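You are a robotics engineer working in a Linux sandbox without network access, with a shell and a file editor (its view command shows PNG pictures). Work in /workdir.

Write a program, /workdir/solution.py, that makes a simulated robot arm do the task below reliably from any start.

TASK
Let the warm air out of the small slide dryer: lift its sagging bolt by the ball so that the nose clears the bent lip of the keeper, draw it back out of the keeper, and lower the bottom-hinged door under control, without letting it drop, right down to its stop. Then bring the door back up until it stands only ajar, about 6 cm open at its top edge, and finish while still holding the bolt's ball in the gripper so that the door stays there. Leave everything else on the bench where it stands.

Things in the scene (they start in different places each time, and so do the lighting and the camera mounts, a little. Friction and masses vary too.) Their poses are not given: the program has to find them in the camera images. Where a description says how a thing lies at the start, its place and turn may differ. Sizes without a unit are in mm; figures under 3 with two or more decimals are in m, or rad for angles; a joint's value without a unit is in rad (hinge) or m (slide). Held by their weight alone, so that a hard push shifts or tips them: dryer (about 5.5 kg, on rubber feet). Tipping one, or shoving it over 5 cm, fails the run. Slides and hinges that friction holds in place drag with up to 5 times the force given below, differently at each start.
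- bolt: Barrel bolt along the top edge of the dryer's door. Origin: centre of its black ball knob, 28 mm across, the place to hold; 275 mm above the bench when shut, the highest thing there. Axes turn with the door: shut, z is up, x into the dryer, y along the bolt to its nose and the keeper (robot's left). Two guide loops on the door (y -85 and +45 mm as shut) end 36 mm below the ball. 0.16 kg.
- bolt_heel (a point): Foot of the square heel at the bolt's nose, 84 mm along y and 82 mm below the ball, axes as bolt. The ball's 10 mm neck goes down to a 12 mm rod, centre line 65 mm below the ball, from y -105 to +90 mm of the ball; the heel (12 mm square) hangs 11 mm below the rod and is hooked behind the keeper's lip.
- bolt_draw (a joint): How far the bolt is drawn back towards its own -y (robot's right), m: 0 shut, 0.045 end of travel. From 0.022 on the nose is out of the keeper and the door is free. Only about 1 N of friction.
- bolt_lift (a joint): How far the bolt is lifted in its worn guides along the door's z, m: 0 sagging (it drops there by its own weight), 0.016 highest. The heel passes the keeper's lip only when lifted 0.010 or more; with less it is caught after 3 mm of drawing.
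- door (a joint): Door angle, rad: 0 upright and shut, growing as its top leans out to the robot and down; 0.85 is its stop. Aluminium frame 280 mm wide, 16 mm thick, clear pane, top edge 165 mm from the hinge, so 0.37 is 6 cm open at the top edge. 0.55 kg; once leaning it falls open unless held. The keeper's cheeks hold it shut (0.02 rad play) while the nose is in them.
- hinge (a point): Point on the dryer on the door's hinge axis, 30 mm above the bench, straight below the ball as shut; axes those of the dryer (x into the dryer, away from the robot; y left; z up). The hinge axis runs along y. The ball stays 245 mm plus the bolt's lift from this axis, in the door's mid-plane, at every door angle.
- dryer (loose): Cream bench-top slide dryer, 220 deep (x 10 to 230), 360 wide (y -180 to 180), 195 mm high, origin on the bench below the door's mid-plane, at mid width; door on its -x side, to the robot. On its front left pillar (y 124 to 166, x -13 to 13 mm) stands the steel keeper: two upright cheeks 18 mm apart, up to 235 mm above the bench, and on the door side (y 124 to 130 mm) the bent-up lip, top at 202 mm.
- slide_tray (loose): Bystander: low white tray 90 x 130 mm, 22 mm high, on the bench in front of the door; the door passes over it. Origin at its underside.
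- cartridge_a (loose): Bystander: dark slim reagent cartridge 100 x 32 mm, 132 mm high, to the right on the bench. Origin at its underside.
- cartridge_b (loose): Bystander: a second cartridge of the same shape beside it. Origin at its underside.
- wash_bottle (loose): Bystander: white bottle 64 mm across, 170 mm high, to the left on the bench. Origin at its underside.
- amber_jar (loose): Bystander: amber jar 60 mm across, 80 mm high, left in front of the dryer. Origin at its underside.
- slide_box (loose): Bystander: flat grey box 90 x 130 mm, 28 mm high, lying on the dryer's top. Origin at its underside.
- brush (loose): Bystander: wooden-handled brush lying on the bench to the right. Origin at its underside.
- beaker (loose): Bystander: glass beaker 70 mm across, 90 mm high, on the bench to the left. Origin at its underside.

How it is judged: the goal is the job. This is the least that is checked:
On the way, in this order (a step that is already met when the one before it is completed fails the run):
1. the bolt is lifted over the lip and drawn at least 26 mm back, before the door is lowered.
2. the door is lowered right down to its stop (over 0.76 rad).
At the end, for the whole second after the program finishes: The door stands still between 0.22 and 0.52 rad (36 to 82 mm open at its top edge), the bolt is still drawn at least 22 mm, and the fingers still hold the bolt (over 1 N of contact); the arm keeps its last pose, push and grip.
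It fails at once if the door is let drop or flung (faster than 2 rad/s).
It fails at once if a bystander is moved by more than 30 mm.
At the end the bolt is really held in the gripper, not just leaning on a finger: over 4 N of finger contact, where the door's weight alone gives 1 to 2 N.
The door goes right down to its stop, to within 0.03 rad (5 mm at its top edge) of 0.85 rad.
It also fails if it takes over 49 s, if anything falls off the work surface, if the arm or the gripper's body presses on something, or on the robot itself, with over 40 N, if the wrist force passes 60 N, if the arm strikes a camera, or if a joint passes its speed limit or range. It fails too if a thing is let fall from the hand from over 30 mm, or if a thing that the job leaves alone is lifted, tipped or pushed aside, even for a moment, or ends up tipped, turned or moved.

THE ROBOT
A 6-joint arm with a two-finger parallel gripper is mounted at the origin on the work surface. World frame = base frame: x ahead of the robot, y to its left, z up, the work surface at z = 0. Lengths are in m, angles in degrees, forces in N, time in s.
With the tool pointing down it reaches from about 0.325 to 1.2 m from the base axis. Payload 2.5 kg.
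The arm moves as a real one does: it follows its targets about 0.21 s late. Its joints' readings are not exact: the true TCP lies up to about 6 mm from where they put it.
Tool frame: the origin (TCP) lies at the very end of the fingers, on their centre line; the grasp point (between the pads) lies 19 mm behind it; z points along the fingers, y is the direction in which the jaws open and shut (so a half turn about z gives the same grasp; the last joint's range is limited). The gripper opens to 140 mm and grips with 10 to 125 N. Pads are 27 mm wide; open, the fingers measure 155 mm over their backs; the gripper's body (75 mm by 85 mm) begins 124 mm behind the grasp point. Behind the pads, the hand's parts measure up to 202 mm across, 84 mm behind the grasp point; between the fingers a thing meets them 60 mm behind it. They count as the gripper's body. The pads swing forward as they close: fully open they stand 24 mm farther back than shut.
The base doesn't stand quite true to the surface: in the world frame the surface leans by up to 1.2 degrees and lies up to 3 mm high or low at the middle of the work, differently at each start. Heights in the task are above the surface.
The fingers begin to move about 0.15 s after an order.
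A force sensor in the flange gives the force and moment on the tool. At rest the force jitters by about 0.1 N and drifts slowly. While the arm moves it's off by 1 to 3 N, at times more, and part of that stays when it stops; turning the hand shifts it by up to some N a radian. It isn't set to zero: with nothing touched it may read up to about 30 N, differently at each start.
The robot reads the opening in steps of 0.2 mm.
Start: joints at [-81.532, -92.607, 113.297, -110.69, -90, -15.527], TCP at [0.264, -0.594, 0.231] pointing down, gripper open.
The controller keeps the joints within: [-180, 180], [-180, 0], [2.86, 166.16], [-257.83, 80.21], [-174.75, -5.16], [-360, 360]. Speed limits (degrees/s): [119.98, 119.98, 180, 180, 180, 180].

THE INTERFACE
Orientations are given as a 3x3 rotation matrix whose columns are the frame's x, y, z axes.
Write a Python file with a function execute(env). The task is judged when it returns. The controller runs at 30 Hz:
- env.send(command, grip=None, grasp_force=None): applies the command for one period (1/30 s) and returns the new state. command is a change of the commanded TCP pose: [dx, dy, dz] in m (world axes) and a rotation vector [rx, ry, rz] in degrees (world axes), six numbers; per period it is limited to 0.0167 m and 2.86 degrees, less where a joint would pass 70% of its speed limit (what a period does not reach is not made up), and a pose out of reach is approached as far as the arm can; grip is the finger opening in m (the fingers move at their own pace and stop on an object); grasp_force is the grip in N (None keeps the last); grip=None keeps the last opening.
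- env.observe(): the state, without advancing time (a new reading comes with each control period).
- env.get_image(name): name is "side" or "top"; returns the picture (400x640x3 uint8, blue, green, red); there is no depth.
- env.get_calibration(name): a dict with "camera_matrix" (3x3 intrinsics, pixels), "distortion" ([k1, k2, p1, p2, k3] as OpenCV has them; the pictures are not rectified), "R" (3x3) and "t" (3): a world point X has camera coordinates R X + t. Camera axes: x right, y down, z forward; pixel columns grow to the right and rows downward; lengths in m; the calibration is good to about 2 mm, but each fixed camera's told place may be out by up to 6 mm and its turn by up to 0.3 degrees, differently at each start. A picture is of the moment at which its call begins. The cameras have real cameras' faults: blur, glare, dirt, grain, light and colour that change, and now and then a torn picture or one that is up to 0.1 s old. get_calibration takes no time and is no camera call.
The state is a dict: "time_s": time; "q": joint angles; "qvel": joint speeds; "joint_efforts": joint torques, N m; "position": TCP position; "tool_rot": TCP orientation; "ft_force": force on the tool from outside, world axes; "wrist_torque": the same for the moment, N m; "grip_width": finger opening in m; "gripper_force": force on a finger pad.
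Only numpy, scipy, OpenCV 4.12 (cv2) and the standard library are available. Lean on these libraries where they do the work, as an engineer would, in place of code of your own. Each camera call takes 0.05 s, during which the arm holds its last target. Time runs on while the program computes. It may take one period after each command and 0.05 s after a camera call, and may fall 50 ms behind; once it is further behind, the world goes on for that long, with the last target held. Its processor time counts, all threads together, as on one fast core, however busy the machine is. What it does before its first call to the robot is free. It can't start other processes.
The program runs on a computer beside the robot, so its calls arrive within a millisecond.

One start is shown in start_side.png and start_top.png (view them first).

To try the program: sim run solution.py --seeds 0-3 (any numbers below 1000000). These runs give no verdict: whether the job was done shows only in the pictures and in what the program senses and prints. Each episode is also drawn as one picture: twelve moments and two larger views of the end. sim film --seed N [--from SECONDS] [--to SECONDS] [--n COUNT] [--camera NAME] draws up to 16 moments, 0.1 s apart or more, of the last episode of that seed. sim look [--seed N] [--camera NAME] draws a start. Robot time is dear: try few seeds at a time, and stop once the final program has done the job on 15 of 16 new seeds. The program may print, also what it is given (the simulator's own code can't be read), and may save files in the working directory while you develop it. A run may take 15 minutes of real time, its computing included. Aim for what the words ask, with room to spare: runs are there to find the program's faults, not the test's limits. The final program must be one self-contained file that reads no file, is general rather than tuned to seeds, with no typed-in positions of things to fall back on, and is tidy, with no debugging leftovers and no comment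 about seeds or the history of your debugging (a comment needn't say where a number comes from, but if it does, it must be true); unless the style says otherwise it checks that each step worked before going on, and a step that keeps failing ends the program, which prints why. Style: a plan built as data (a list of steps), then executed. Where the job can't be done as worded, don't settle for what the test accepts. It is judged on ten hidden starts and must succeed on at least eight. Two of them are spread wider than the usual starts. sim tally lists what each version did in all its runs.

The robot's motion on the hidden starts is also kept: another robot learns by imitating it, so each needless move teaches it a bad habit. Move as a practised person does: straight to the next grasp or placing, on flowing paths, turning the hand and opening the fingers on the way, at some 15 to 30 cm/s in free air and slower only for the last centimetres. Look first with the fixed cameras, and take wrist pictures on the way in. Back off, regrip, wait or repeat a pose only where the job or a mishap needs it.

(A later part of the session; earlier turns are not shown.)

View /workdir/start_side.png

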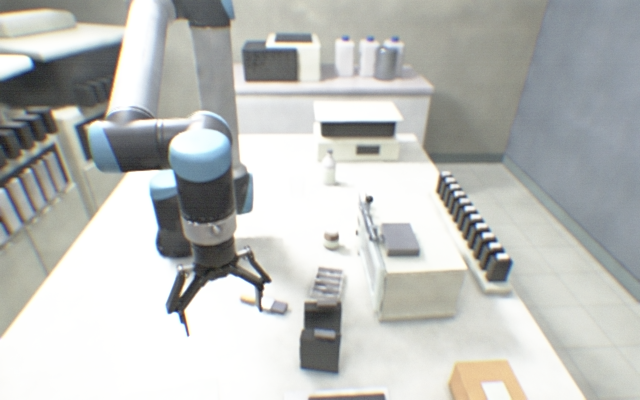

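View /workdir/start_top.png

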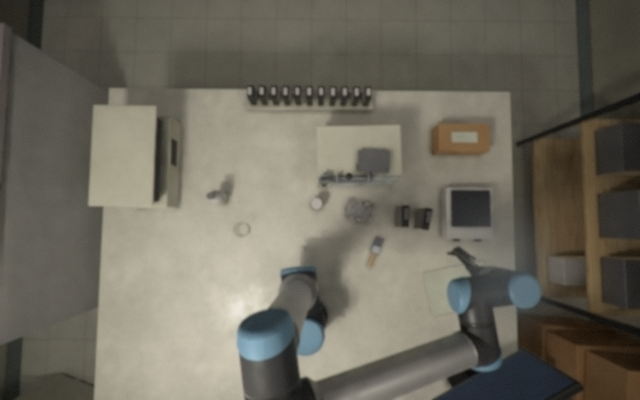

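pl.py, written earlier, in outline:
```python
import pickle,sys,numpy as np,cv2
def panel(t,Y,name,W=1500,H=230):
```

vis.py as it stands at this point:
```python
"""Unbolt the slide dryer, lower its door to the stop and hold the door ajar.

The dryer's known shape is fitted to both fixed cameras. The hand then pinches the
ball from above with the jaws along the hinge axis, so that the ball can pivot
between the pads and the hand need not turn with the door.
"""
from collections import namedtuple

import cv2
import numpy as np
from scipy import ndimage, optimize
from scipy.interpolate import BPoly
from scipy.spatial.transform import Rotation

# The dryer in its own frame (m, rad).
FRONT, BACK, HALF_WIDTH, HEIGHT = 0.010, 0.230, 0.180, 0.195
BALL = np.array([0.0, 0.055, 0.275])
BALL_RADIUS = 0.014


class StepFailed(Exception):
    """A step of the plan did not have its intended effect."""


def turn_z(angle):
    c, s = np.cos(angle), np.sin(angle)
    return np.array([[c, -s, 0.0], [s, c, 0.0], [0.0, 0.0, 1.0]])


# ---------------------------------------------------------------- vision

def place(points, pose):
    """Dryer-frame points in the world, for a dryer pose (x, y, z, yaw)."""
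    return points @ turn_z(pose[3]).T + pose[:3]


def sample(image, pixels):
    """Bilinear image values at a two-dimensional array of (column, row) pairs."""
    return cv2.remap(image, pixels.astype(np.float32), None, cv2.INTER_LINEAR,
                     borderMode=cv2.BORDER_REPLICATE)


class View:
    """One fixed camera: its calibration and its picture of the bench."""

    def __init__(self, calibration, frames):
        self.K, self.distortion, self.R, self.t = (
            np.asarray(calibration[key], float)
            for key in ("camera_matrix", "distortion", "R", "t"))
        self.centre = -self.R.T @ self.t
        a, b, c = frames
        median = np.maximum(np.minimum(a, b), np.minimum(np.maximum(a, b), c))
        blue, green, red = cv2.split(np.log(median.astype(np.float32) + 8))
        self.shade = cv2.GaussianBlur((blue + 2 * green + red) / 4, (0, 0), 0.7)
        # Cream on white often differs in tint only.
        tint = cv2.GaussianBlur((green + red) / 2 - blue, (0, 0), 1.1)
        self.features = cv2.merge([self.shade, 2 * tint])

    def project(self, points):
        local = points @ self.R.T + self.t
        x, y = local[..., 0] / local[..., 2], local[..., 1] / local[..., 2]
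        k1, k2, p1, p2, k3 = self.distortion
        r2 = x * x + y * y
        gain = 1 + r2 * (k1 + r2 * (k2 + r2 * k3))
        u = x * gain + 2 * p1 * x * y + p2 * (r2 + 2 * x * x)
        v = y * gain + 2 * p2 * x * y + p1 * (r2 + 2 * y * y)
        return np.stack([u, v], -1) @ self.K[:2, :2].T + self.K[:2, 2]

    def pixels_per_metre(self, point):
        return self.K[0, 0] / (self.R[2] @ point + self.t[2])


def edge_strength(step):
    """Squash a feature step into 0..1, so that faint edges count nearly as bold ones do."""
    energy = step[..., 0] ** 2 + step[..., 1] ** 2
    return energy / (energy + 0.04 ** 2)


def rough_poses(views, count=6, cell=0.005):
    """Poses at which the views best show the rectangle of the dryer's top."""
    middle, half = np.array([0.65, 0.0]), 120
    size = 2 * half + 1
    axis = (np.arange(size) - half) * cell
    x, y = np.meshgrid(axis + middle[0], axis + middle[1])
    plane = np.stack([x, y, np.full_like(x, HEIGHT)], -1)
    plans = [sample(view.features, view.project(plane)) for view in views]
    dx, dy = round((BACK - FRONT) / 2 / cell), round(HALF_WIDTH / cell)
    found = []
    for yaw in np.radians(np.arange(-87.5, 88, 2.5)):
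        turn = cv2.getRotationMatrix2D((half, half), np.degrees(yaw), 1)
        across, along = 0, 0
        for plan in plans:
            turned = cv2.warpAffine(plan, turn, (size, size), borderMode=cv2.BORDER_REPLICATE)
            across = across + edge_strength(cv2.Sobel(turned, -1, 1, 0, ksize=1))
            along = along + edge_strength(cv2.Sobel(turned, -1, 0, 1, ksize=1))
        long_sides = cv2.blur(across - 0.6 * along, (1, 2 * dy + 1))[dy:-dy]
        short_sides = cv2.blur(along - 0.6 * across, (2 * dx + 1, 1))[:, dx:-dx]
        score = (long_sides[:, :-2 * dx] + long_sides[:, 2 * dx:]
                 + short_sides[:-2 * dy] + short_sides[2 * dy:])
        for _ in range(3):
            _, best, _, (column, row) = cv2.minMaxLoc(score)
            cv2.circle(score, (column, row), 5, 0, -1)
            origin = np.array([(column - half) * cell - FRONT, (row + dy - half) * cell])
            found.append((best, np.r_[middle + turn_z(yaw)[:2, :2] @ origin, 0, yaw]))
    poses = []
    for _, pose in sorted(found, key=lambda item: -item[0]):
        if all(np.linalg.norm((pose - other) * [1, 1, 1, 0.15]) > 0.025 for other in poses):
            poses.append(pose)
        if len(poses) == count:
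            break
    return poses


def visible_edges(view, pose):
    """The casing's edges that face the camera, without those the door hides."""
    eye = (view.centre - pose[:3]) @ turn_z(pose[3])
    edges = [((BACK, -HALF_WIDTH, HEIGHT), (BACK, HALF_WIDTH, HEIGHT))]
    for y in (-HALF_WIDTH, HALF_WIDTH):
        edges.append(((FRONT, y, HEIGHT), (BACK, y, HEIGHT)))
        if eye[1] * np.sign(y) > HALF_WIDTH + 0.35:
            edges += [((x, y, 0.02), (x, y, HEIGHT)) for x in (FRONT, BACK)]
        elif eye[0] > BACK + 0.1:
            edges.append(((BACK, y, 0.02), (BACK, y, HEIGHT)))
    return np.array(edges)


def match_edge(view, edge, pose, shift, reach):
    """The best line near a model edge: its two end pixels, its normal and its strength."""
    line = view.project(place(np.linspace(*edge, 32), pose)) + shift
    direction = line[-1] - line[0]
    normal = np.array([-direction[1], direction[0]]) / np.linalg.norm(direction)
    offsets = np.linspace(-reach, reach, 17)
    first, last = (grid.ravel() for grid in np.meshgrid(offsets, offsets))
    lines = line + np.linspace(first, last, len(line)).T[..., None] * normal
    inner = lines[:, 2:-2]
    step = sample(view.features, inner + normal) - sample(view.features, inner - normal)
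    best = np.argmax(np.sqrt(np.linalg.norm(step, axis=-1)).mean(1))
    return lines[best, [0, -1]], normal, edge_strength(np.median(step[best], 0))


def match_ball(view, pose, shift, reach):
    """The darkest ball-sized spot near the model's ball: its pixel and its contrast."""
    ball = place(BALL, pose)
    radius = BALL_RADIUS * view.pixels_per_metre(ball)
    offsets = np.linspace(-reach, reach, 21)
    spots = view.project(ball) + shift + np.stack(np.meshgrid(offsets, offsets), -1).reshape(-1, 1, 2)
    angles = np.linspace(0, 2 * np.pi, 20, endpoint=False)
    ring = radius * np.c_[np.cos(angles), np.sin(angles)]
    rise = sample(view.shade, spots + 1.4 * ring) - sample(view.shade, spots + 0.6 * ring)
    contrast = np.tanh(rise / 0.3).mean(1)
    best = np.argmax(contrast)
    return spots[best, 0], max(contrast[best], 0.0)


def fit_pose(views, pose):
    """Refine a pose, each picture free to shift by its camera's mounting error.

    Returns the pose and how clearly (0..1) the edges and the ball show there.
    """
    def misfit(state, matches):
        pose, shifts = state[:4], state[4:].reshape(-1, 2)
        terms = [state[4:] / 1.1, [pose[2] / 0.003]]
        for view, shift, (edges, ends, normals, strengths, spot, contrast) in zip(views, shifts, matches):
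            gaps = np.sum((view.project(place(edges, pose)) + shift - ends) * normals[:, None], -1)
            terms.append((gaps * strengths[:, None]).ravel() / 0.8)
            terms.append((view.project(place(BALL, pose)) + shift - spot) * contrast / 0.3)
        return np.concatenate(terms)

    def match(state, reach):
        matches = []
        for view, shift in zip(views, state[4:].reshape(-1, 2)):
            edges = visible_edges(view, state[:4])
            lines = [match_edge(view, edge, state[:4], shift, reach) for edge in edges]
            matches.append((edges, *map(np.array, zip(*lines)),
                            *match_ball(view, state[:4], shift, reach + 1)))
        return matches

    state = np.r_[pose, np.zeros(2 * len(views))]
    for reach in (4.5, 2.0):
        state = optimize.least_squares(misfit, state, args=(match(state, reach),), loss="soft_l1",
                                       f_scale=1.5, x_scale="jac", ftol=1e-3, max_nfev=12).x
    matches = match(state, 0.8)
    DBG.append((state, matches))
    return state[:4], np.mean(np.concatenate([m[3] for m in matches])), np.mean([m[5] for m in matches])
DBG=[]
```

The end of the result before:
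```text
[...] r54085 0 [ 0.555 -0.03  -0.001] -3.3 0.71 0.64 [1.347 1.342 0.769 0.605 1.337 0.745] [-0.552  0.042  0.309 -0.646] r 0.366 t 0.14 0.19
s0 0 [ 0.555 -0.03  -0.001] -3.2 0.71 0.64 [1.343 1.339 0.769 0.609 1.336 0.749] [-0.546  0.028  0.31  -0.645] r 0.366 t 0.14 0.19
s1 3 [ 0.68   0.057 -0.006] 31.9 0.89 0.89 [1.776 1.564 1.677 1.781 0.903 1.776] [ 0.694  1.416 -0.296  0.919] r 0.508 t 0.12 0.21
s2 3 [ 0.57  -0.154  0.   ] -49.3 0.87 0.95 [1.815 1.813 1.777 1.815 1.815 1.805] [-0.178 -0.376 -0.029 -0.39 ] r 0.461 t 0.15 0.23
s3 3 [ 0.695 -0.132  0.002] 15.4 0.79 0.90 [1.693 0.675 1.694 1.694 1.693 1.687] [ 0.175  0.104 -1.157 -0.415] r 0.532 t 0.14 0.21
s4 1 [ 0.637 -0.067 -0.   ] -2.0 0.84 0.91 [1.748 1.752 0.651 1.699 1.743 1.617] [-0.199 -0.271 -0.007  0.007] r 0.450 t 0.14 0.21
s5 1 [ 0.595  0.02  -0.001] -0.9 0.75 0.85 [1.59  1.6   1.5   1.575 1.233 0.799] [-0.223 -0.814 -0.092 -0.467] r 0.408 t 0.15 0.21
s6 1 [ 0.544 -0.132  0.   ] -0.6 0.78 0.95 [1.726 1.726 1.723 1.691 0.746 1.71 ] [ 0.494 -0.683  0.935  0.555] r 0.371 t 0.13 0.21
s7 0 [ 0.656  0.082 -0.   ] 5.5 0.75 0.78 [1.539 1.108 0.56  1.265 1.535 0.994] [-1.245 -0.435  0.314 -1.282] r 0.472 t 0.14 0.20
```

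```bash
cd /workdir; python3 - <<'E'
s=open('vis.py').read()
s=s.replace("from collections import namedtuple","from collections import deque, namedtuple").replace("from scipy import ndimage, optimize\nfrom scipy.interpolate import BPoly\n","from scipy.interpolate import BPoly, make_interp_spline\nfrom scipy.optimize import least_squares\n")
s=s.replace("BALL_RADIUS = 0.014\n","""BALL_RADIUS = 0.014
HINGE_TO_BALL = 0.245
DOOR_STOP = 0.85

# The robot (m, s, N).
PERIOD = 1 / 30
PAD_SETBACK = 0.019      # from the TCP back to the grasp point
INNER_REACH = 0.36       # nearest to the base axis that an upright hand is sent
ACCELERATION = 0.45
OPENING = 0.070
LIGHT_GRIP = 10.0
SIDE_LOAD = 8.0          # the hand gives way to more than this across its path
KNOCK = 18.0             # a sudden force like this stops any move
UP = np.array([0.0, 0.0, 1.0])
""")
s=s.replace("""    step = sample(view.features, inner + normal) - sample(view.features, inner - normal)
    best = np.argmax(np.sqrt(np.linalg.norm(step, axis=-1)).mean(1))
""","""    left, right = sample(view.features, inner + normal), sample(view.features, inner - normal)
    step = left - right
    # Weighting by brightness undoes the logarithm's pull towards an edge's dark side.
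    brightness = np.exp((left + right)[..., 0] / 2)
    best = np.argmax(np.sqrt(brightness * np.linalg.norm(step, axis=-1)).mean(1))
""")
s=s.replace("terms.append((gaps * strengths[:, None]).ravel() / 0.8)","terms.append((np.arcsinh(gaps / 0.6) * strengths[:, None]).ravel())")
s=s.replace("terms.append((view.project(place(BALL, pose)) + shift - spot) * contrast / 0.3)","miss = view.project(place(BALL, pose)) + shift - spot\n            terms.append(np.arcsinh(miss / 0.6) * 2 * contrast)")
a=s.index("        state = optimize"); b=s.index("    matches = match(state, 0.8)")
s=s[:a]+'        state = least_squares(misfit, state, args=(match(state, reach),), method="lm", ftol=1e-4).x\n'+s[b:]
open('vis.py','w').write(s)
E
cat > mot.py <<'E'


# ---------------------------------------------------------------- motion

def distance_along(path):
    return np.r_[0, np.cumsum(np.linalg.norm(np.diff(path, axis=0), axis=1))]


def schedule(distances, speed_limits):
    """Distance covered after each period, from rest to rest within the limits."""
    limits = np.broadcast_to(speed_limits, distances.shape).copy()
    limits[[0, -1]] = 0
    apart = np.abs(distances[:, None] - distances)
    speeds = np.sqrt(np.min(limits ** 2 + 2 * ACCELERATION * apart, axis=1))
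    times = np.r_[0, np.cumsum(2 * np.diff(distances) / (speeds[1:] + speeds[:-1]))]
    return np.interp(np.arange(PERIOD, times[-1] + PERIOD, PERIOD), times, distances)


class Arm:
    """Keeps the commanded pose and moves the TCP along paths, minding the force."""

    def __init__(self, env):
        self.env = env
        self.state = env.observe()
        self.target = self.position
        self.rotation = Rotation.from_matrix(self.state["tool_rot"])
        self.readings = deque([self.state["ft_force"]], maxlen=9)
        self.zero = self.steady_reading

    @property
    def position(self):
        return np.array(self.state["position"])

    @property
    def steady_reading(self):
        return np.median(self.readings, axis=0)

    @property
    def force(self):
        return self.readings[-1] - self.zero

    def send(self, target, rotation=None, **grip):
        rotation = self.rotation if rotation is None else rotation
        turn = (rotation * self.rotation.inv()).as_rotvec(degrees=True)
        self.state = self.env.send(np.r_[target - self.target, turn], **grip)
        self.target, self.rotation = target, rotation
        self.readings.append(self.state["ft_force"])

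    def follow(self, path, speeds, resistance=12.0, feel_from=0.0, rotation=None,
               yielding=False, **grip):
        """Move along a path; stop and return False if something is in the way.

        From the distance feel_from on, a force of `resistance` against the motion
        is enough to stop. A yielding hand lets side loads shift the path.
        """
        distances = distance_along(path)
        curve = make_interp_spline(distances, path, k=1)
        first_rotation = self.rotation
        turn = np.zeros(3) if rotation is None else (rotation * first_rotation.inv()).as_rotvec()
        baseline, shift = self.zero, np.zeros(3)
        for distance in schedule(distances, speeds):
            heading = curve(distance, 1)
            if yielding:
                side = self.force - (self.force @ heading) * heading
                shift += 0.001 * PERIOD * side * (1 - SIDE_LOAD / max(np.linalg.norm(side), SIDE_LOAD))
            turned = np.sin(np.pi / 2 * min(distance / (0.85 * distances[-1]), 1))
            self.send(curve(distance) + shift, Rotation.from_rotvec(turned * turn) * first_rotation, **grip)
            feeling = distance >= feel_from
            if not feeling:
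                baseline = self.steady_reading
            load = (self.readings[-1] + self.readings[-2]) / 2 - baseline
            if np.linalg.norm(load) > KNOCK or (feeling and -load @ heading > resistance):
                self.send(self.position)
                return False
        return True

    def move_by(self, offset, speeds, **options):
        return self.follow(np.linspace(self.target, self.target + offset, 30),
                           np.interp(np.linspace(0, len(speeds) - 1, 30), range(len(speeds)), speeds),
                           **options)

    def arrive(self, tolerance):
        """Let the lagging arm come within a tolerance of its target."""
        for _ in range(30):
            if np.linalg.norm(self.position - self.target) < tolerance:
                return
            self.send(self.target)
        raise StepFailed("the arm does not get to its target")


# ---------------------------------------------------------------- the job

class Job:
    """The actions that the plan is made of, and what they have found out so far."""

    def __init__(self, env):
        self.env = env
        self.arm = Arm(env)
        self.inward = self.left = None   # the dryer's x and y axes
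        self.grasp = self.hand = None    # TCP position and orientation at the shut bolt's ball

    def look(self):
        names = ("side", "top")
        frames = zip(*[[self.env.get_image(name) for name in names] for _ in range(3)])
        views = [View(self.env.get_calibration(name), three) for name, three in zip(names, frames)]
        fits = [fit_pose(views, pose) for pose in rough_poses(views)]
        pose, edges, ball = fit_pose(views, max(fits, key=lambda fit: fit[1] + fit[2])[0])
        if edges < 0.45 or ball < 0.35:
            raise StepFailed(f"nothing looks like the dryer (edges {edges:.2f}, ball {ball:.2f})")
        self.inward, self.left, _ = turn_z(pose[3]).T
        centre = place(BALL, pose)
        # Where the open door comes near the base, the wrist leans outwards to stay in reach.
        lowered = centre - HINGE_TO_BALL * np.sin(DOOR_STOP) * self.inward
        lean = np.clip(3 * (INNER_REACH - np.hypot(*lowered[:2])), 0, 0.35)
        self.hand = Rotation.from_euler("xyz", [np.pi, lean, pose[3]])
        self.grasp = centre + self.hand.apply([0, 0, PAD_SETBACK])

    def reach(self, speed):
        """One arch from where the hand is, ending straight down around the ball."""
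        arm, drop = self.arm, 0.035
        start, above = arm.target, self.grasp + drop * UP
        rise = 0.13 * np.linalg.norm(above - start) * UP
        controls = np.array([start, (2 * start + above) / 3 + 1.3 * rise, above + rise, above])
        path = np.r_[BPoly(controls[:, None], [0, 1])(np.linspace(0, 1, 100)),
                     np.linspace(above, self.grasp, 12)[1:]]
        distances = distance_along(path)
        speeds = np.interp(distances[-1] - distances, [0.025, 0.13], [0.06, speed])
        if not arm.follow(path, speeds, resistance=8.0, feel_from=distances[-1] - drop - 0.005,
                          rotation=self.hand, grip=OPENING, grasp_force=LIGHT_GRIP):
            raise StepFailed("a finger met something on the way to the ball")
        arm.arrive(0.004)
        arm.zero = arm.steady_reading

    def step_aside(self):
        """Come up off the ball, and aim to the side that it pushed the finger to."""
        push = (self.arm.readings[-1] - self.arm.readings[0]) @ self.left
        self.grasp = self.grasp + 0.012 * np.sign(push) * self.left
        self.retreat(0.04 * UP)

    def retreat(self, offset):
        start = self.arm.target
        for share in np.sin(np.linspace(0, np.pi / 2, 16)[1:]):
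            self.arm.send(start + share * offset)

    def pinch(self, force):
        """Close lightly, letting the first finger to touch centre the hand; then grip."""
        arm, order = self.arm, 0.054
        for _ in range(120):
            push = arm.force @ self.left
            if abs(push) < 5:
                order -= 0.028 * PERIOD
                if order < 0.019:
                    break
            give = 0.0003 * (push - np.clip(push, -1.5, 1.5))
            arm.send(arm.target + ((arm.position - arm.target) @ self.left + give) * self.left,
                     grip=order, grasp_force=LIGHT_GRIP)
        width = arm.state["grip_width"]
        if abs(width - 2 * BALL_RADIUS) > 0.003:
            raise StepFailed(f"the fingers closed to {1000 * width:.0f} mm, which is not the ball")
        for _ in range(4):
            arm.send(arm.target, grip=0.0, grasp_force=force)
        self.check_hold()
        self.grasp = arm.target

    def shift_pads(self, by):
        """Open and move across the bolt, for a ball that lay beside the pads."""
        for _ in range(12):
            self.arm.send(self.arm.target, grip=OPENING)
        if not self.arm.move_by(by * self.inward, [0.06]):
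            raise StepFailed("the open fingers are blocked")

    def check_hold(self):
        state = self.arm.state
        if not 0.019 < state["grip_width"] < 0.032 or state["gripper_force"] < 5:
            raise StepFailed("the ball is not held between the pads")

    def lift(self, height):
        free = self.arm.move_by(height * UP, [0.04, 0.02])
        if free:
            self.arm.arrive(0.002)
        self.check_hold()
        if not free and self.arm.position[2] - self.grasp[2] < 0.008:
            raise StepFailed("the bolt does not rise")

    def draw(self, length):
        rest = length - (self.grasp - self.arm.target) @ self.left
        if not self.arm.move_by(-rest * self.left, [0.015, 0.04, 0.07, 0.07], yielding=True):
            raise StepFailed("the bolt is caught")
        self.arm.arrive(0.004)
        self.check_hold()

    def unhook(self):
        """Ease the heel off the lip and lift until the guides stop the bolt."""
        self.retreat(0.002 * self.left)
        self.arm.move_by(0.010 * UP, [0.008], resistance=7.0)
        self.retreat(-0.0015 * UP)

    def door_state(self, tcp):
        """The door's angle and the bolt's lift that go with a TCP position."""
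        spoke = tcp - self.grasp + HINGE_TO_BALL * UP
        out, up = -spoke @ self.inward, spoke[2]
        return np.arctan2(out, up), np.hypot(out, up) - HINGE_TO_BALL

    def door_arc(self, angle, lift):
        """The TCP's path about the hinge to a door angle and bolt lift, and its angles."""
        first_angle, first_lift = self.door_state(self.arm.target)
        share = np.linspace(0, 1, 150)
        angles = first_angle + share * (angle - first_angle)
        radii = HINGE_TO_BALL + lift + (first_lift - lift) * (1 - share) ** 3
        spokes = radii[:, None] * (np.outer(np.cos(angles), UP) - np.outer(np.sin(angles), self.inward))
        return self.arm.target + spokes - spokes[0], angles

    def lower_door(self, lift, speed):
        """Swing down, and creep over the last centimetre until the stop is felt."""
        near = DOOR_STOP - 0.045
        path, angles = self.door_arc(DOOR_STOP + 0.06, lift)
        speeds = np.interp(angles, [near - 0.2, near - 0.01], [speed, 0.012])
        free = self.arm.follow(path, speeds, resistance=4.5, yielding=True,
                               feel_from=np.interp(near, angles, distance_along(path)))
        self.check_hold()
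        angle = self.door_state(self.arm.position)[0]
        if free:
            raise StepFailed(f"no stop was felt up to {angle:.2f} rad")
        if angle < near:
            raise StepFailed(f"the door is blocked at {angle:.2f} rad")

    def raise_door(self, angle, speed):
        """Swing up to an angle counted from the stop, where the door now lies."""
        stop, lift = self.door_state(self.arm.target)
        path, _ = self.door_arc(stop - (DOOR_STOP - angle), lift)
        if not self.arm.follow(path, speed, resistance=KNOCK, yielding=True):
            raise StepFailed("the door is blocked on its way up")
        self.arm.arrive(0.0015)
        self.check_hold()


# A step is tried once, and once more after each of its remedies.
Step = namedtuple("Step", "name action settings remedies")


def make_plan(job):
    return [
        Step("find the dryer", job.look, {}, [None, None]),
        Step("reach the ball", job.reach, {"speed": 0.28}, [job.step_aside, job.step_aside]),
        Step("pinch the ball", job.pinch, {"force": 40.0},
             [lambda: job.shift_pads(0.016), lambda: job.shift_pads(-0.032)]),
        Step("lift the bolt over the lip", job.lift, {"height": 0.0138}, []),
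        Step("draw the bolt", job.draw, {"length": 0.034}, [job.unhook, job.unhook]),
        # With the bolt near the middle of its play, small errors in the arc load nothing.
        Step("lower the door to its stop", job.lower_door, {"lift": 0.007, "speed": 0.16}, []),
        Step("raise the door to ajar", job.raise_door, {"angle": 0.37, "speed": 0.15}, []),
    ]


def run_step(step):
    """Carry out one step; False if it fails despite its remedies (None: simply try again)."""
    for remedy in [None, *step.remedies]:
        try:
            if remedy:
                remedy()
            step.action(**step.settings)
            return True
        except StepFailed as failure:
            print(f"{step.name}: {failure}")
    return False


def execute(env):
    for step in make_plan(Job(env)):
        if not run_step(step):
            print(f"Stopped: could not {step.name}.")
            return
    print("Done: the door has been down to its stop and is held ajar by the ball.")
E
cat > build.sh <<'E'
cat vis.py mot.py | grep -v DBG > solution.py; cat solution.py wrap.py > dev.py
E
cat > an.py <<'E'
from pl import *
import glob,os
fs=sorted(glob.glob('data/r*.pkl'),key=os.path.getmtime)[-int(sys.argv[1]):]
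for f in fs:
    k=f[6:-4]; g,A=load(k); t=g('time_s'); gf=g('gripper_force'); i=np.argmax(gf>25); z=np.argmax(g('grip_width')<.066)
    P=(g('position')-g('position')[i])@A*1e3; F=(g('ft_force')-g('ft_force')[z-5:z].mean(0))@A; M=(g('wrist_torque')-g('wrist_torque')[z-5:z].mean(0))@A
    ang=np.arctan2(-P[:,0],P[:,2]+245); j=i+np.argmax(ang[i:])
    s=slice(z-5,None); c=np.linalg.lstsq(np.c_[M[s,0]/.34,M[s,1]/.34,np.ones_like(t[s]),t[s],t[s]**2],M[s,2],rcond=None)[0]
    n=np.linalg.norm(F,axis=1)
    print(k,'T %.1f yaw %5.1f dy %5.1f dx %5.1f stop %.3f end %.3f draw %.1f w %.1f>%.1f gf %.0f | Fgrip %.0f mid %.0f stop %.0f up %.0f elbow %.0f'%(t[-1],np.degrees(np.arctan2(A[1,0],A[0,0])),-P[z,1],c[0]*1e3,ang[j],ang[-1],-P[-1,1],g('grip_width')[i+3]*1e3,g('grip_width')[-1]*1e3,gf[-1],n[z:i+3].max(),n[i+12:j-15].max(),n[j-15:j+8].max(),n[j+8:].max(),g('q')[:,2].max()), g('position')[i].round(3))
E
OMP_NUM_THREADS=1 python3 tv.py vis; sh build.sh; sim run dev.py --seeds 1-3; python3 an.py 3; python3 pl.py 53171
```

```text
r54085 1 [ 0.554 -0.031 -0.001] -3.7 0.71 0.64 [1.342 1.349 0.752 0.579 1.335 0.708] [-0.511  0.243  0.157 -0.762] r 0.365 t 0.11 0.21
s0 1 [ 0.554 -0.031 -0.001] -3.7 0.71 0.64 [1.339 1.346 0.761 0.562 1.333 0.707] [-0.507  0.25   0.149 -0.756] r 0.365 t 0.11 0.23
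s1 3 [ 0.679  0.056 -0.005] 31.6 0.89 0.89 [1.775 1.659 1.752 1.783 0.904 1.776] [ 0.795  1.661 -0.739  1.062] r 0.507 t 0.10 0.24
s2 0 [ 0.57  -0.152 -0.001] -48.8 0.87 0.95 [1.814 1.813 1.787 1.814 1.813 1.81 ] [-0.231 -0.522  0.398 -0.457] r 0.460 t 0.11 0.22
s3 4 [ 0.696 -0.126 -0.   ] 15.4 0.79 0.90 [1.689 0.659 1.689 1.689 1.691 1.685] [ 0.058  0.319  0.177 -0.449] r 0.531 t 0.10 0.21
s4 4 [ 0.637 -0.065 -0.001] -2.6 0.85 0.91 [1.745 1.742 0.645 1.738 1.763 1.186] [-0.202 -0.137  0.419 -0.232] r 0.450 t 0.10 0.22
s5 1 [ 0.596  0.021 -0.001] -0.4 0.74 0.85 [1.585 1.595 1.545 1.572 1.199 0.734] [-0.157 -0.661  0.073 -0.246] r 0.409 t 0.10 0.23
s6 2 [ 0.544 -0.132  0.   ] -0.9 0.78 0.95 [1.723 1.724 1.725 1.704 0.728 1.724] [ 0.456 -0.749  0.958  0.541] r 0.371 t 0.10 0.20
s7 0 [ 0.656  0.083 -0.   ] 5.4 0.75 0.79 [1.538 0.996 0.767 1.106 1.537 0.811] [-1.196 -0.335  0.46  -1.13 ] r 0.473 t 0.10 0.21
seed 1: ran (14.37 s, 0.53 s of it while the program computed)
  peaks (forces smoothed over 0.04 s; joint_speed as a share of its limit): {'wrist_N': 9.03, 'joint_speed': 0.26}
  printed:
    Done: the door has been down to its stop and is held ajar by the ball.
    key 53171
seed 2: ran (13.92 s, 0.39 s of it while the program computed)
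  peaks (forces smoothed over 0.04 s; joint_speed as a share of its limit): {'wrist_N': 14.96, 'joint_speed': 0.24}
  printed:
    Done: the door has been down to its stop and is held ajar by the ball.
    key 55218
seed 3: ran (14.17 s, 0.38 s of it while the program computed)
  peaks (forces smoothed over 0.04 s; joint_speed as a share of its limit): {'wrist_N': 13.61, 'joint_speed': 0.24}
  printed:
    Done: the door has been down to its stop and is held ajar by the ball.
    key 52903
seed 1 drawn, picture: /workdir/pics/film_12_1.png
seed 2 drawn, picture: /workdir/pics/film_12_2.png
seed 3 drawn, picture: /workdir/pics/film_12_3.png
3 run
55218 T 12.5 yaw -48.8 dy  -5.5 dx  -0.4 stop 0.852 end 0.376 draw 34.2 w 24.8>24.8 gf 39 | Fgrip 17 mid 4 stop 8 up 5 elbow 134 [ 0.607 -0.119  0.255]
52903 T 12.8 yaw  15.5 dy   3.1 dx  -1.8 stop 0.859 end 0.383 draw 33.9 w 24.8>24.8 gf 39 | Fgrip 15 mid 4 stop 9 up 6 elbow 128 [ 0.68  -0.07   0.256]
53171 T 13.0 yaw  30.6 dy   0.3 dx  -1.3 stop 0.846 end 0.369 draw 33.9 w 25.0>24.8 gf 39 | Fgrip 5 mid 5 stop 9 up 5 elbow 130 [0.65  0.099 0.252]
```

View /workdir/pics/film_12_1.png

```bash
cd /workdir; python3 pl.py 55218; sim film --seed 1 --from 5 --to 12 --n 4 --camera side
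```

View /workdir/pics/plot.png

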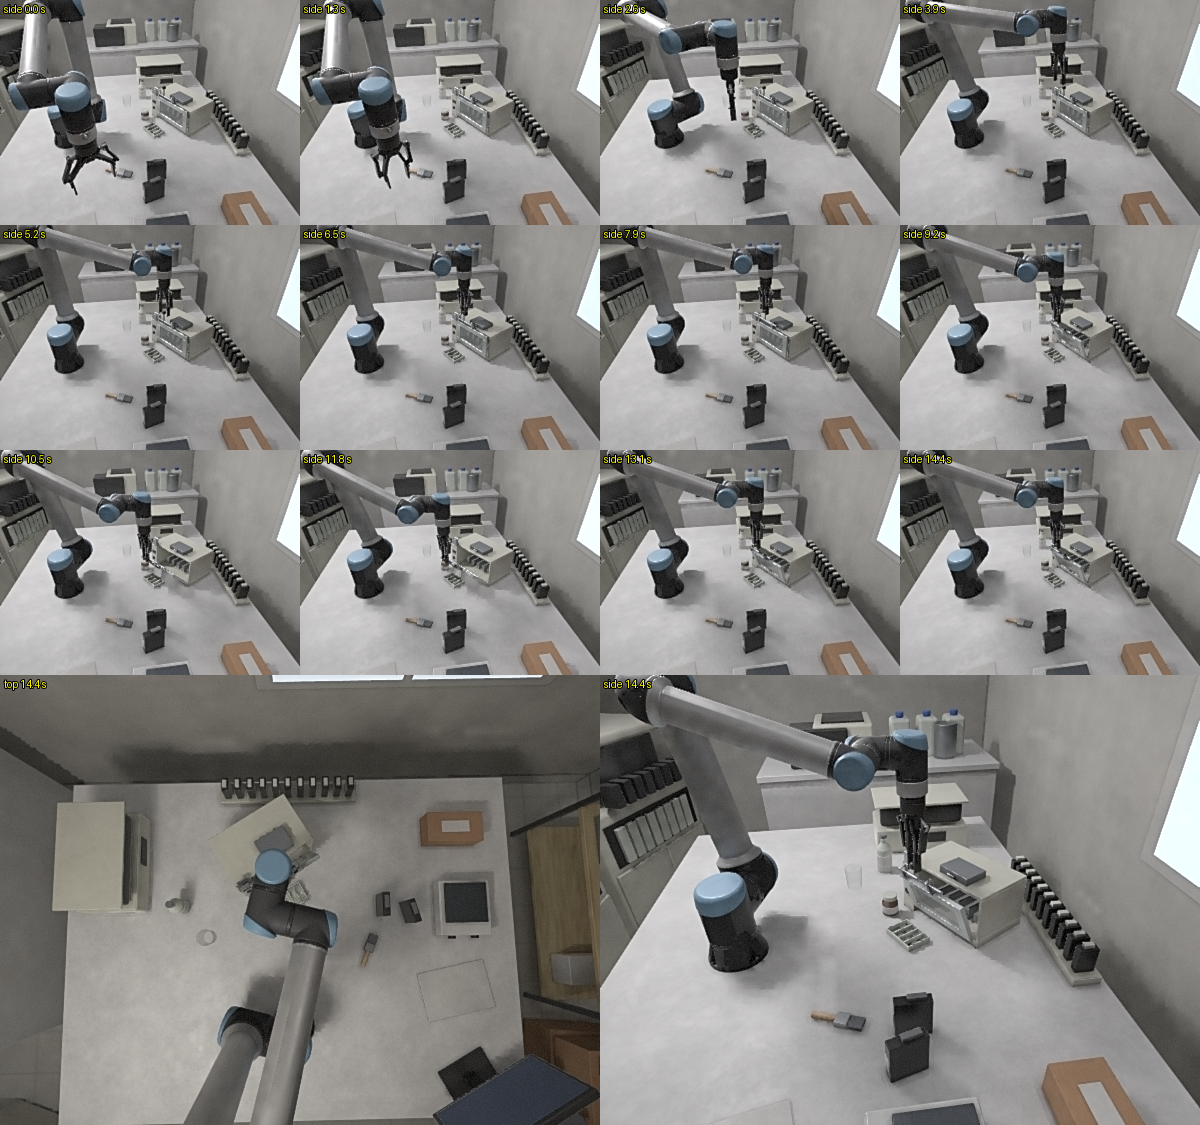

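```text
picture: /workdir/pics/part_0_1.png
```

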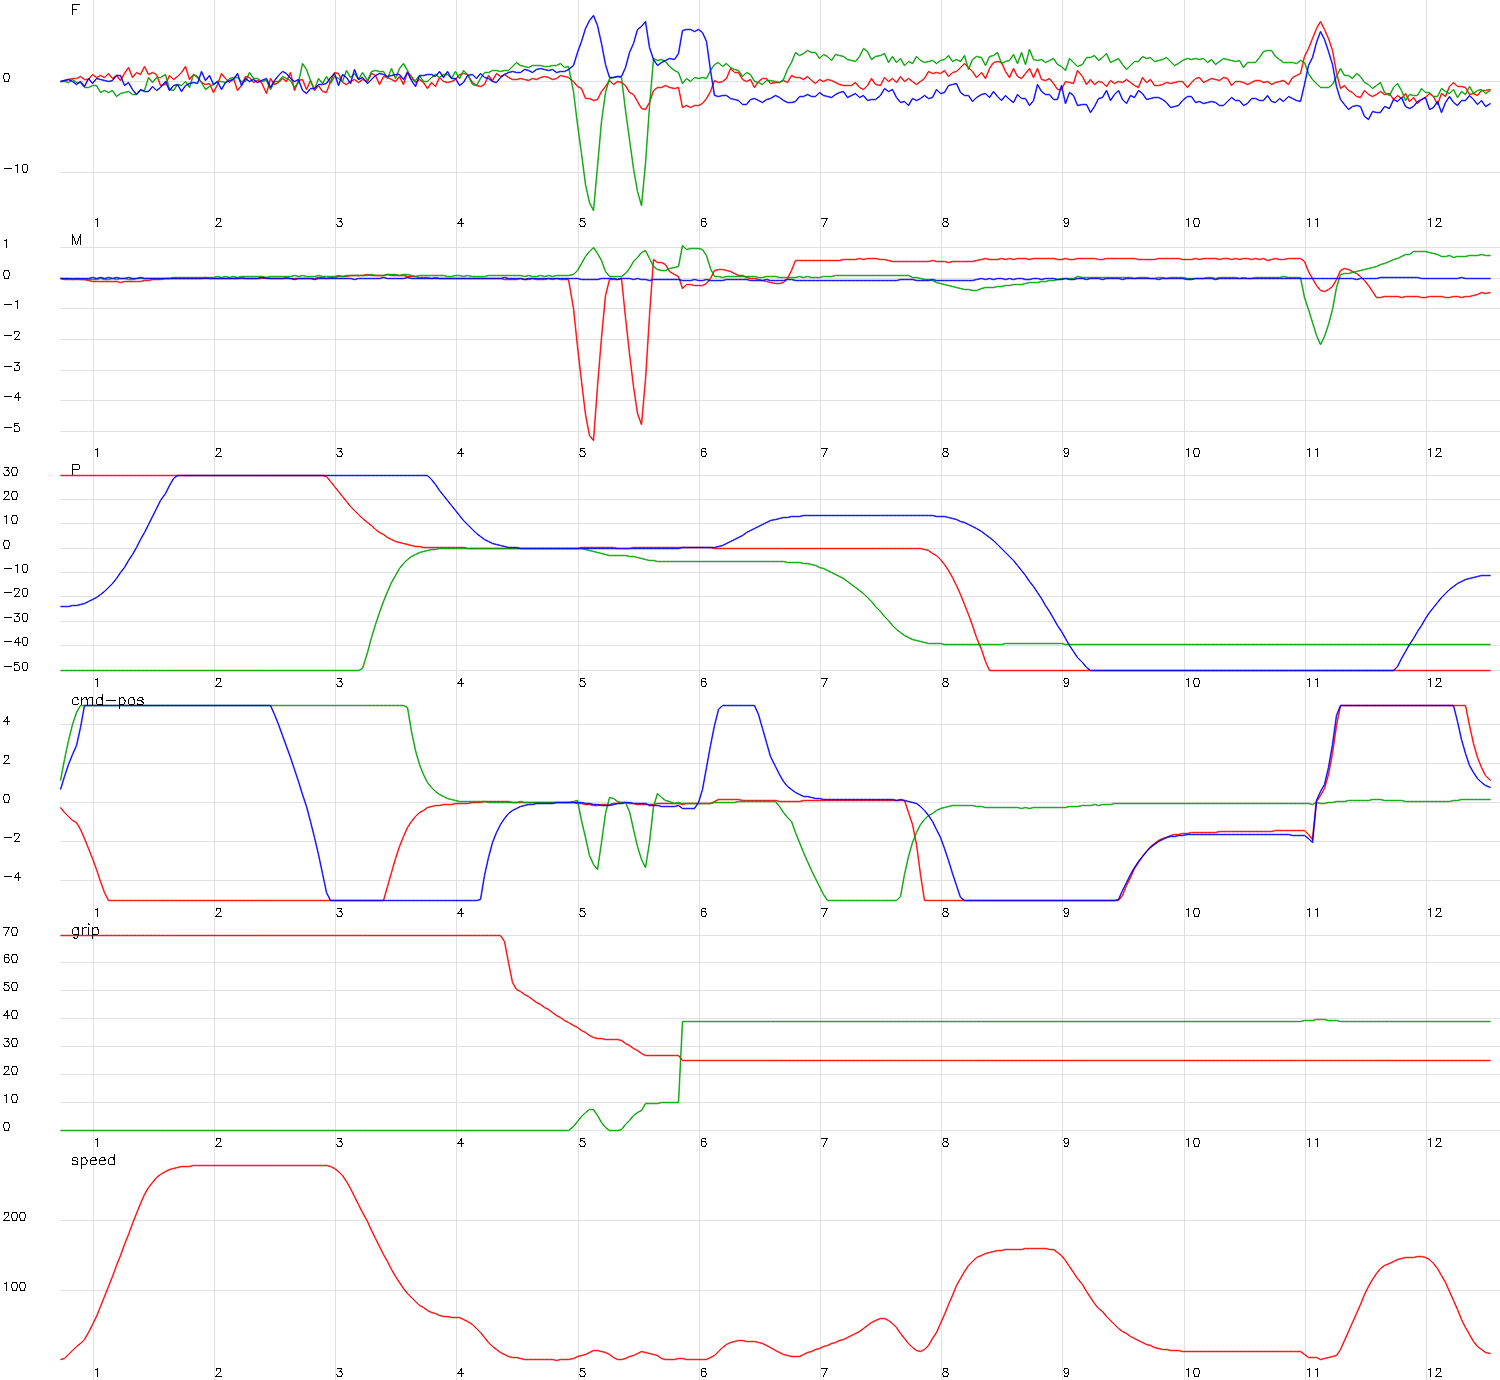

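```bash
cd /workdir; python3 - <<'E'
s=open('mot.py').read()
a=s.index("        arm, order = self.arm, 0.054"); b=s.index("            give = 0.0003")
s=s[:a]+"""        arm = self.arm
        for order in np.arange(0.054, 0.019, -0.026 * PERIOD):
            push = arm.force @ self.left
"""+s[b:]
s=s.replace("give = 0.0003 *","give = 0.00035 *")
open('mot.py','w').write(s)
E
sh build.sh
inj(){ cp dev.py inj.py; cat >> inj.py <<E
_look=Job.look
def _l(self):
    _look(self); $1
Job.look=_l
$2
E
sim run inj.py --seeds $3; python3 an.py 1; }
inj "self.grasp=self.grasp-0.028*self.left" "_lift=Job.lift
Job.lift=lambda s,height:_lift(s,0.006)" 4
inj "self.grasp=self.grasp+0.020*self.inward" "" 5
inj "self.grasp=self.grasp-0.009*self.inward; T=turn_z(0.05); self.inward=T@self.inward; self.left=T@self.left" "INNER_REACH=0.46" 6
```

```text
seed 4: ran (17.62 s, 0.42 s of it while the program computed)
  peaks (forces smoothed over 0.04 s; joint_speed as a share of its limit): {'wrist_N': 57.39, 'joint_speed': 0.25}
  printed:
    reach the ball: a finger met something on the way to the ball
    draw the bolt: the bolt is caught
    Done: the door has been down to its stop and is held ajar by the ball.
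    key 51166
seed 4 drawn, picture: /workdir/pics/film_13_4.png
1 run
seed 5: ran (19.04 s, 0.41 s of it while the program computed)
  peaks (forces smoothed over 0.04 s; joint_speed as a share of its limit): {'wrist_N': 7.34, 'joint_speed': 0.27}
  printed:
    pinch the ball: the fingers closed to 23 mm, which is not the ball
    pinch the ball: the fingers closed to 23 mm, which is not the ball
    Done: the door has been down to its stop and is held ajar by the ball.
    key 52237
seed 5 drawn, picture: /workdir/pics/film_14_5.png
1 run
52237 T 17.6 yaw   0.0 dy   0.1 dx -12.6 stop 0.853 end 0.377 draw 34.0 w 25.0>24.8 gf 39 | Fgrip 4 mid 3 stop 9 up 4 elbow 137 [0.6   0.075 0.256]
seed 6: ran (13.61 s, 0.41 s of it while the program computed)
  peaks (forces smoothed over 0.04 s; joint_speed as a share of its limit): {'wrist_N': 8.71, 'joint_speed': 0.26}
  printed:
    Done: the door has been down to its stop and is held ajar by the ball.
    key 53116
seed 6 drawn, picture: /workdir/pics/film_15_6.png
1 run
53116 T 12.2 yaw  -1.0 dy  -1.2 dx -89.5 stop 0.845 end 0.368 draw 38.3 w 25.0>25.0 gf 39 | Fgrip 8 mid 5 stop 10 up 6 elbow 132 [ 0.531 -0.078  0.257]
Traceback (most recent call last):
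  File "/workdir/an.py", line 10, in <module>
    print(k,'T %.1f yaw %5.1f dy %5.1f dx %5.1f stop %.3f end %.3f draw %.1f w %.1f>%.1f gf %.0f | Fgrip %.0f mid %.0f stop %.0f up %.0f elbow %.0f'%(t[-1],np.degrees(np.arctan2(A[1,0],A[0,0])),-P[z,1],c[0]*1e3,ang[j],ang[-1],-P[-1,1],g('grip_width')[i+3]*1e3,g('grip_width')[-1]*1e3,gf[-1],n[z:i+3].max(),n[i+12:j-15].max(),n[j-15:j+8].max(),n[j+8:].max(),g('q')[:,2].max()), g('position')[i].round(3))
                                                                                                                                                                                                                                                                                                   ~~~~~~~~~~~~^^
ValueError: zero-size array to reduction operation maximum which has no identity
```

```bash
cd /workdir; python3 pl.py 51166
```

View /workdir/pics/plot.png

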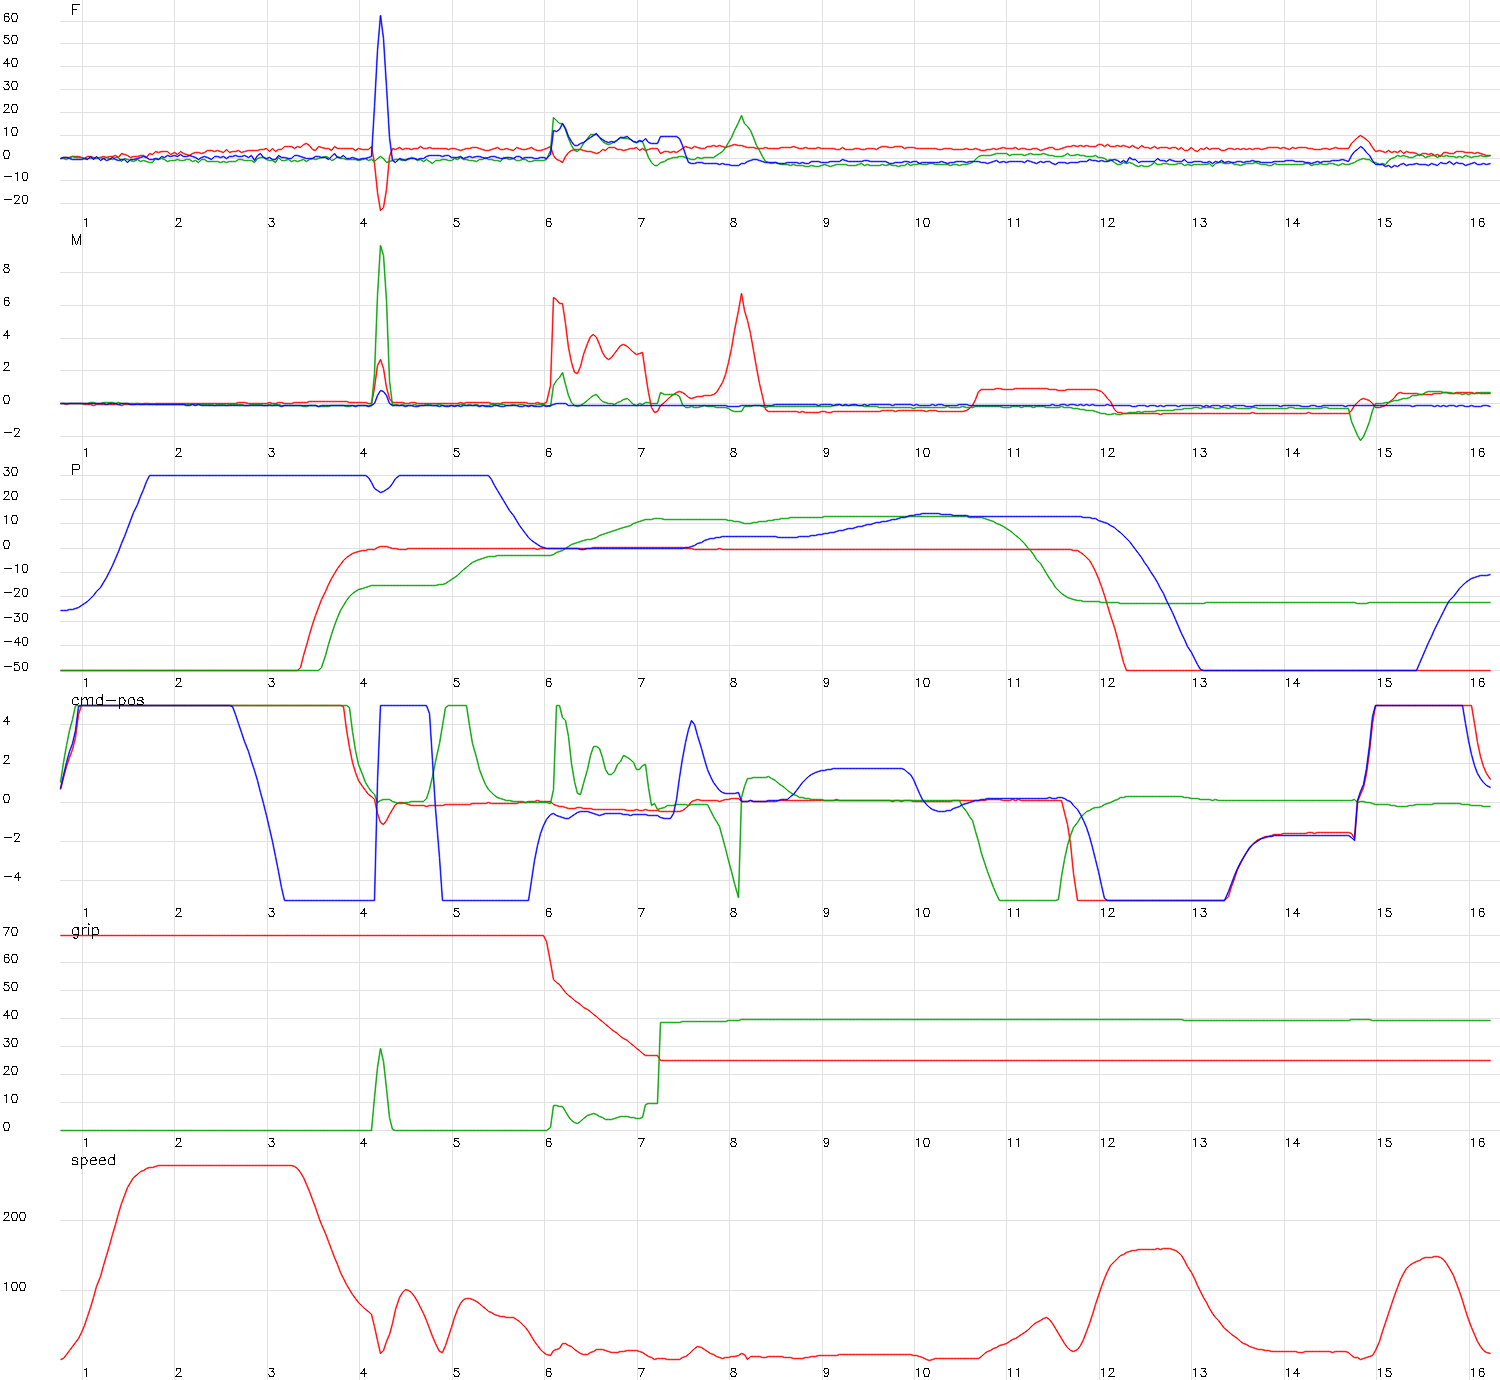

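```bash
cd /workdir; python3 - <<'E'
s=open('mot.py').read()
s=s.replace("[0.025, 0.13], [0.06, speed])","[0.035, 0.12], [0.04, speed])")
s=s.replace("""maxlen=9)
""","""maxlen=9)
        self.moments = deque([self.state["wrist_torque"]], maxlen=9)
""")
s=s.replace("""        self.readings.append(self.state["ft_force"])
""","""        self.readings.append(self.state["ft_force"])
        self.moments.append(self.state["wrist_torque"])
""")
s=s.replace('''aim to the side that it pushed the finger to."""
        push = (self.arm.readings[-1] - self.arm.readings[0]) @ self.left
        self.grasp = self.grasp + 0.012 * np.sign(push) * self.left''','''aim towards the side of the finger that met it."""
        moment = (self.arm.moments[-1] - self.arm.moments[0]) @ self.inward
        self.grasp = self.grasp + 0.020 * np.sign(moment) * self.left''')
a=s.index("    def retreat"); b=s.index("    def pinch")
s=s[:a]+s[b:]
s=s.replace("self.retreat(","self.arm.retreat(")
s=s.replace("    def arrive(",'''    def retreat(self, offset):
        """Back out of a contact, whatever the force."""
        start = self.target
        for share in np.sin(np.linspace(0, np.pi / 2, 16)[1:]):
            self.send(start + share * offset)

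    def arrive(''')
s=s.replace('''        width = arm.state["grip_width"]
        if abs(width - 2 * BALL_RADIUS) > 0.003:
            raise StepFailed(f"the fingers closed to {1000 * width:.0f} mm, which is not the ball")
''','''        self.check_hold()
        if arm.state["grip_width"] < 2 * BALL_RADIUS - 0.003:
            raise StepFailed("the pads have only the side of the ball")
''').replace('state["gripper_force"] < 5','state["gripper_force"] < 3')
open('mot.py','w').write(s)
E
sh build.sh; cp dev.py inj.py; cat >> inj.py <<E
_look=Job.look
def _l(self):
    _look(self); self.grasp=self.grasp+0.028*self.left
Job.look=_l
E
sim run inj.py --seeds 7; sim run dev.py --seeds 100-103; python3 an.py 4
```

```text
seed 7: ran (16.67 s, 0.38 s of it while the program computed)
  peaks (forces smoothed over 0.04 s; joint_speed as a share of its limit): {'wrist_N': 37.26, 'joint_speed': 0.27}
  printed:
    reach the ball: a finger met something on the way to the ball
    Done: the door has been down to its stop and is held ajar by the ball.
    key 50993
seed 7 drawn, picture: /workdir/pics/film_16_7.png
1 run
seed 100: ran (14.83 s, 0.33 s of it while the program computed)
  peaks (forces smoothed over 0.04 s; joint_speed as a share of its limit): {'wrist_N': 11.21, 'joint_speed': 0.26}
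  printed:
    Done: the door has been down to its stop and is held ajar by the ball.
    key 53428
seed 101: ran (14.61 s, 0.38 s of it while the program computed)
  peaks (forces smoothed over 0.04 s; joint_speed as a share of its limit): {'wrist_N': 7.16, 'joint_speed': 0.24}
  printed:
    Done: the door has been down to its stop and is held ajar by the ball.
    key 55170
seed 102: ran (14.29 s, 0.39 s of it while the program computed)
  peaks (forces smoothed over 0.04 s; joint_speed as a share of its limit): {'wrist_N': 6.62, 'joint_speed': 0.27}
  printed:
    Done: the door has been down to its stop and is held ajar by the ball.
    key 51077
seed 103: ran (13.7 s, 0.33 s of it while the program computed)
  peaks (forces smoothed over 0.04 s; joint_speed as a share of its limit): {'wrist_N': 13.04, 'joint_speed': 0.32}
  printed:
    Done: the door has been down to its stop and is held ajar by the ball.
    key 50845
seed 100 drawn, picture: /workdir/pics/film_20_100.png
seed 101 drawn, picture: /workdir/pics/film_20_101.png
seed 102 drawn, picture: /workdir/pics/film_20_102.png
seed 103 drawn, picture: /workdir/pics/film_20_103.png
4 run
51077 T 12.9 yaw -29.2 dy   0.4 dx  -8.6 stop 0.852 end 0.376 draw 34.1 w 25.0>24.8 gf 39 | Fgrip 6 mid 5 stop 7 up 7 elbow 140 [ 0.548 -0.016  0.253]
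55170 T 13.2 yaw -19.2 dy   0.5 dx  -5.3 stop 0.862 end 0.386 draw 34.0 w 25.0>24.8 gf 39 | Fgrip 6 mid 6 stop 8 up 6 elbow 132 [ 0.674 -0.058  0.256]
50845 T 12.3 yaw  30.1 dy  -8.7 dx  -2.8 stop 0.853 end 0.375 draw 33.6 w 24.8>24.6 gf 39 | Fgrip 13 mid 4 stop 11 up 4 elbow 133 [ 0.522 -0.145  0.257]
53428 T 13.4 yaw  -7.5 dy   7.5 dx   3.5 stop 0.849 end 0.373 draw 34.1 w 24.8>24.8 gf 39 | Fgrip 12 mid 4 stop 8 up 5 elbow 131 [0.667 0.134 0.254]
```

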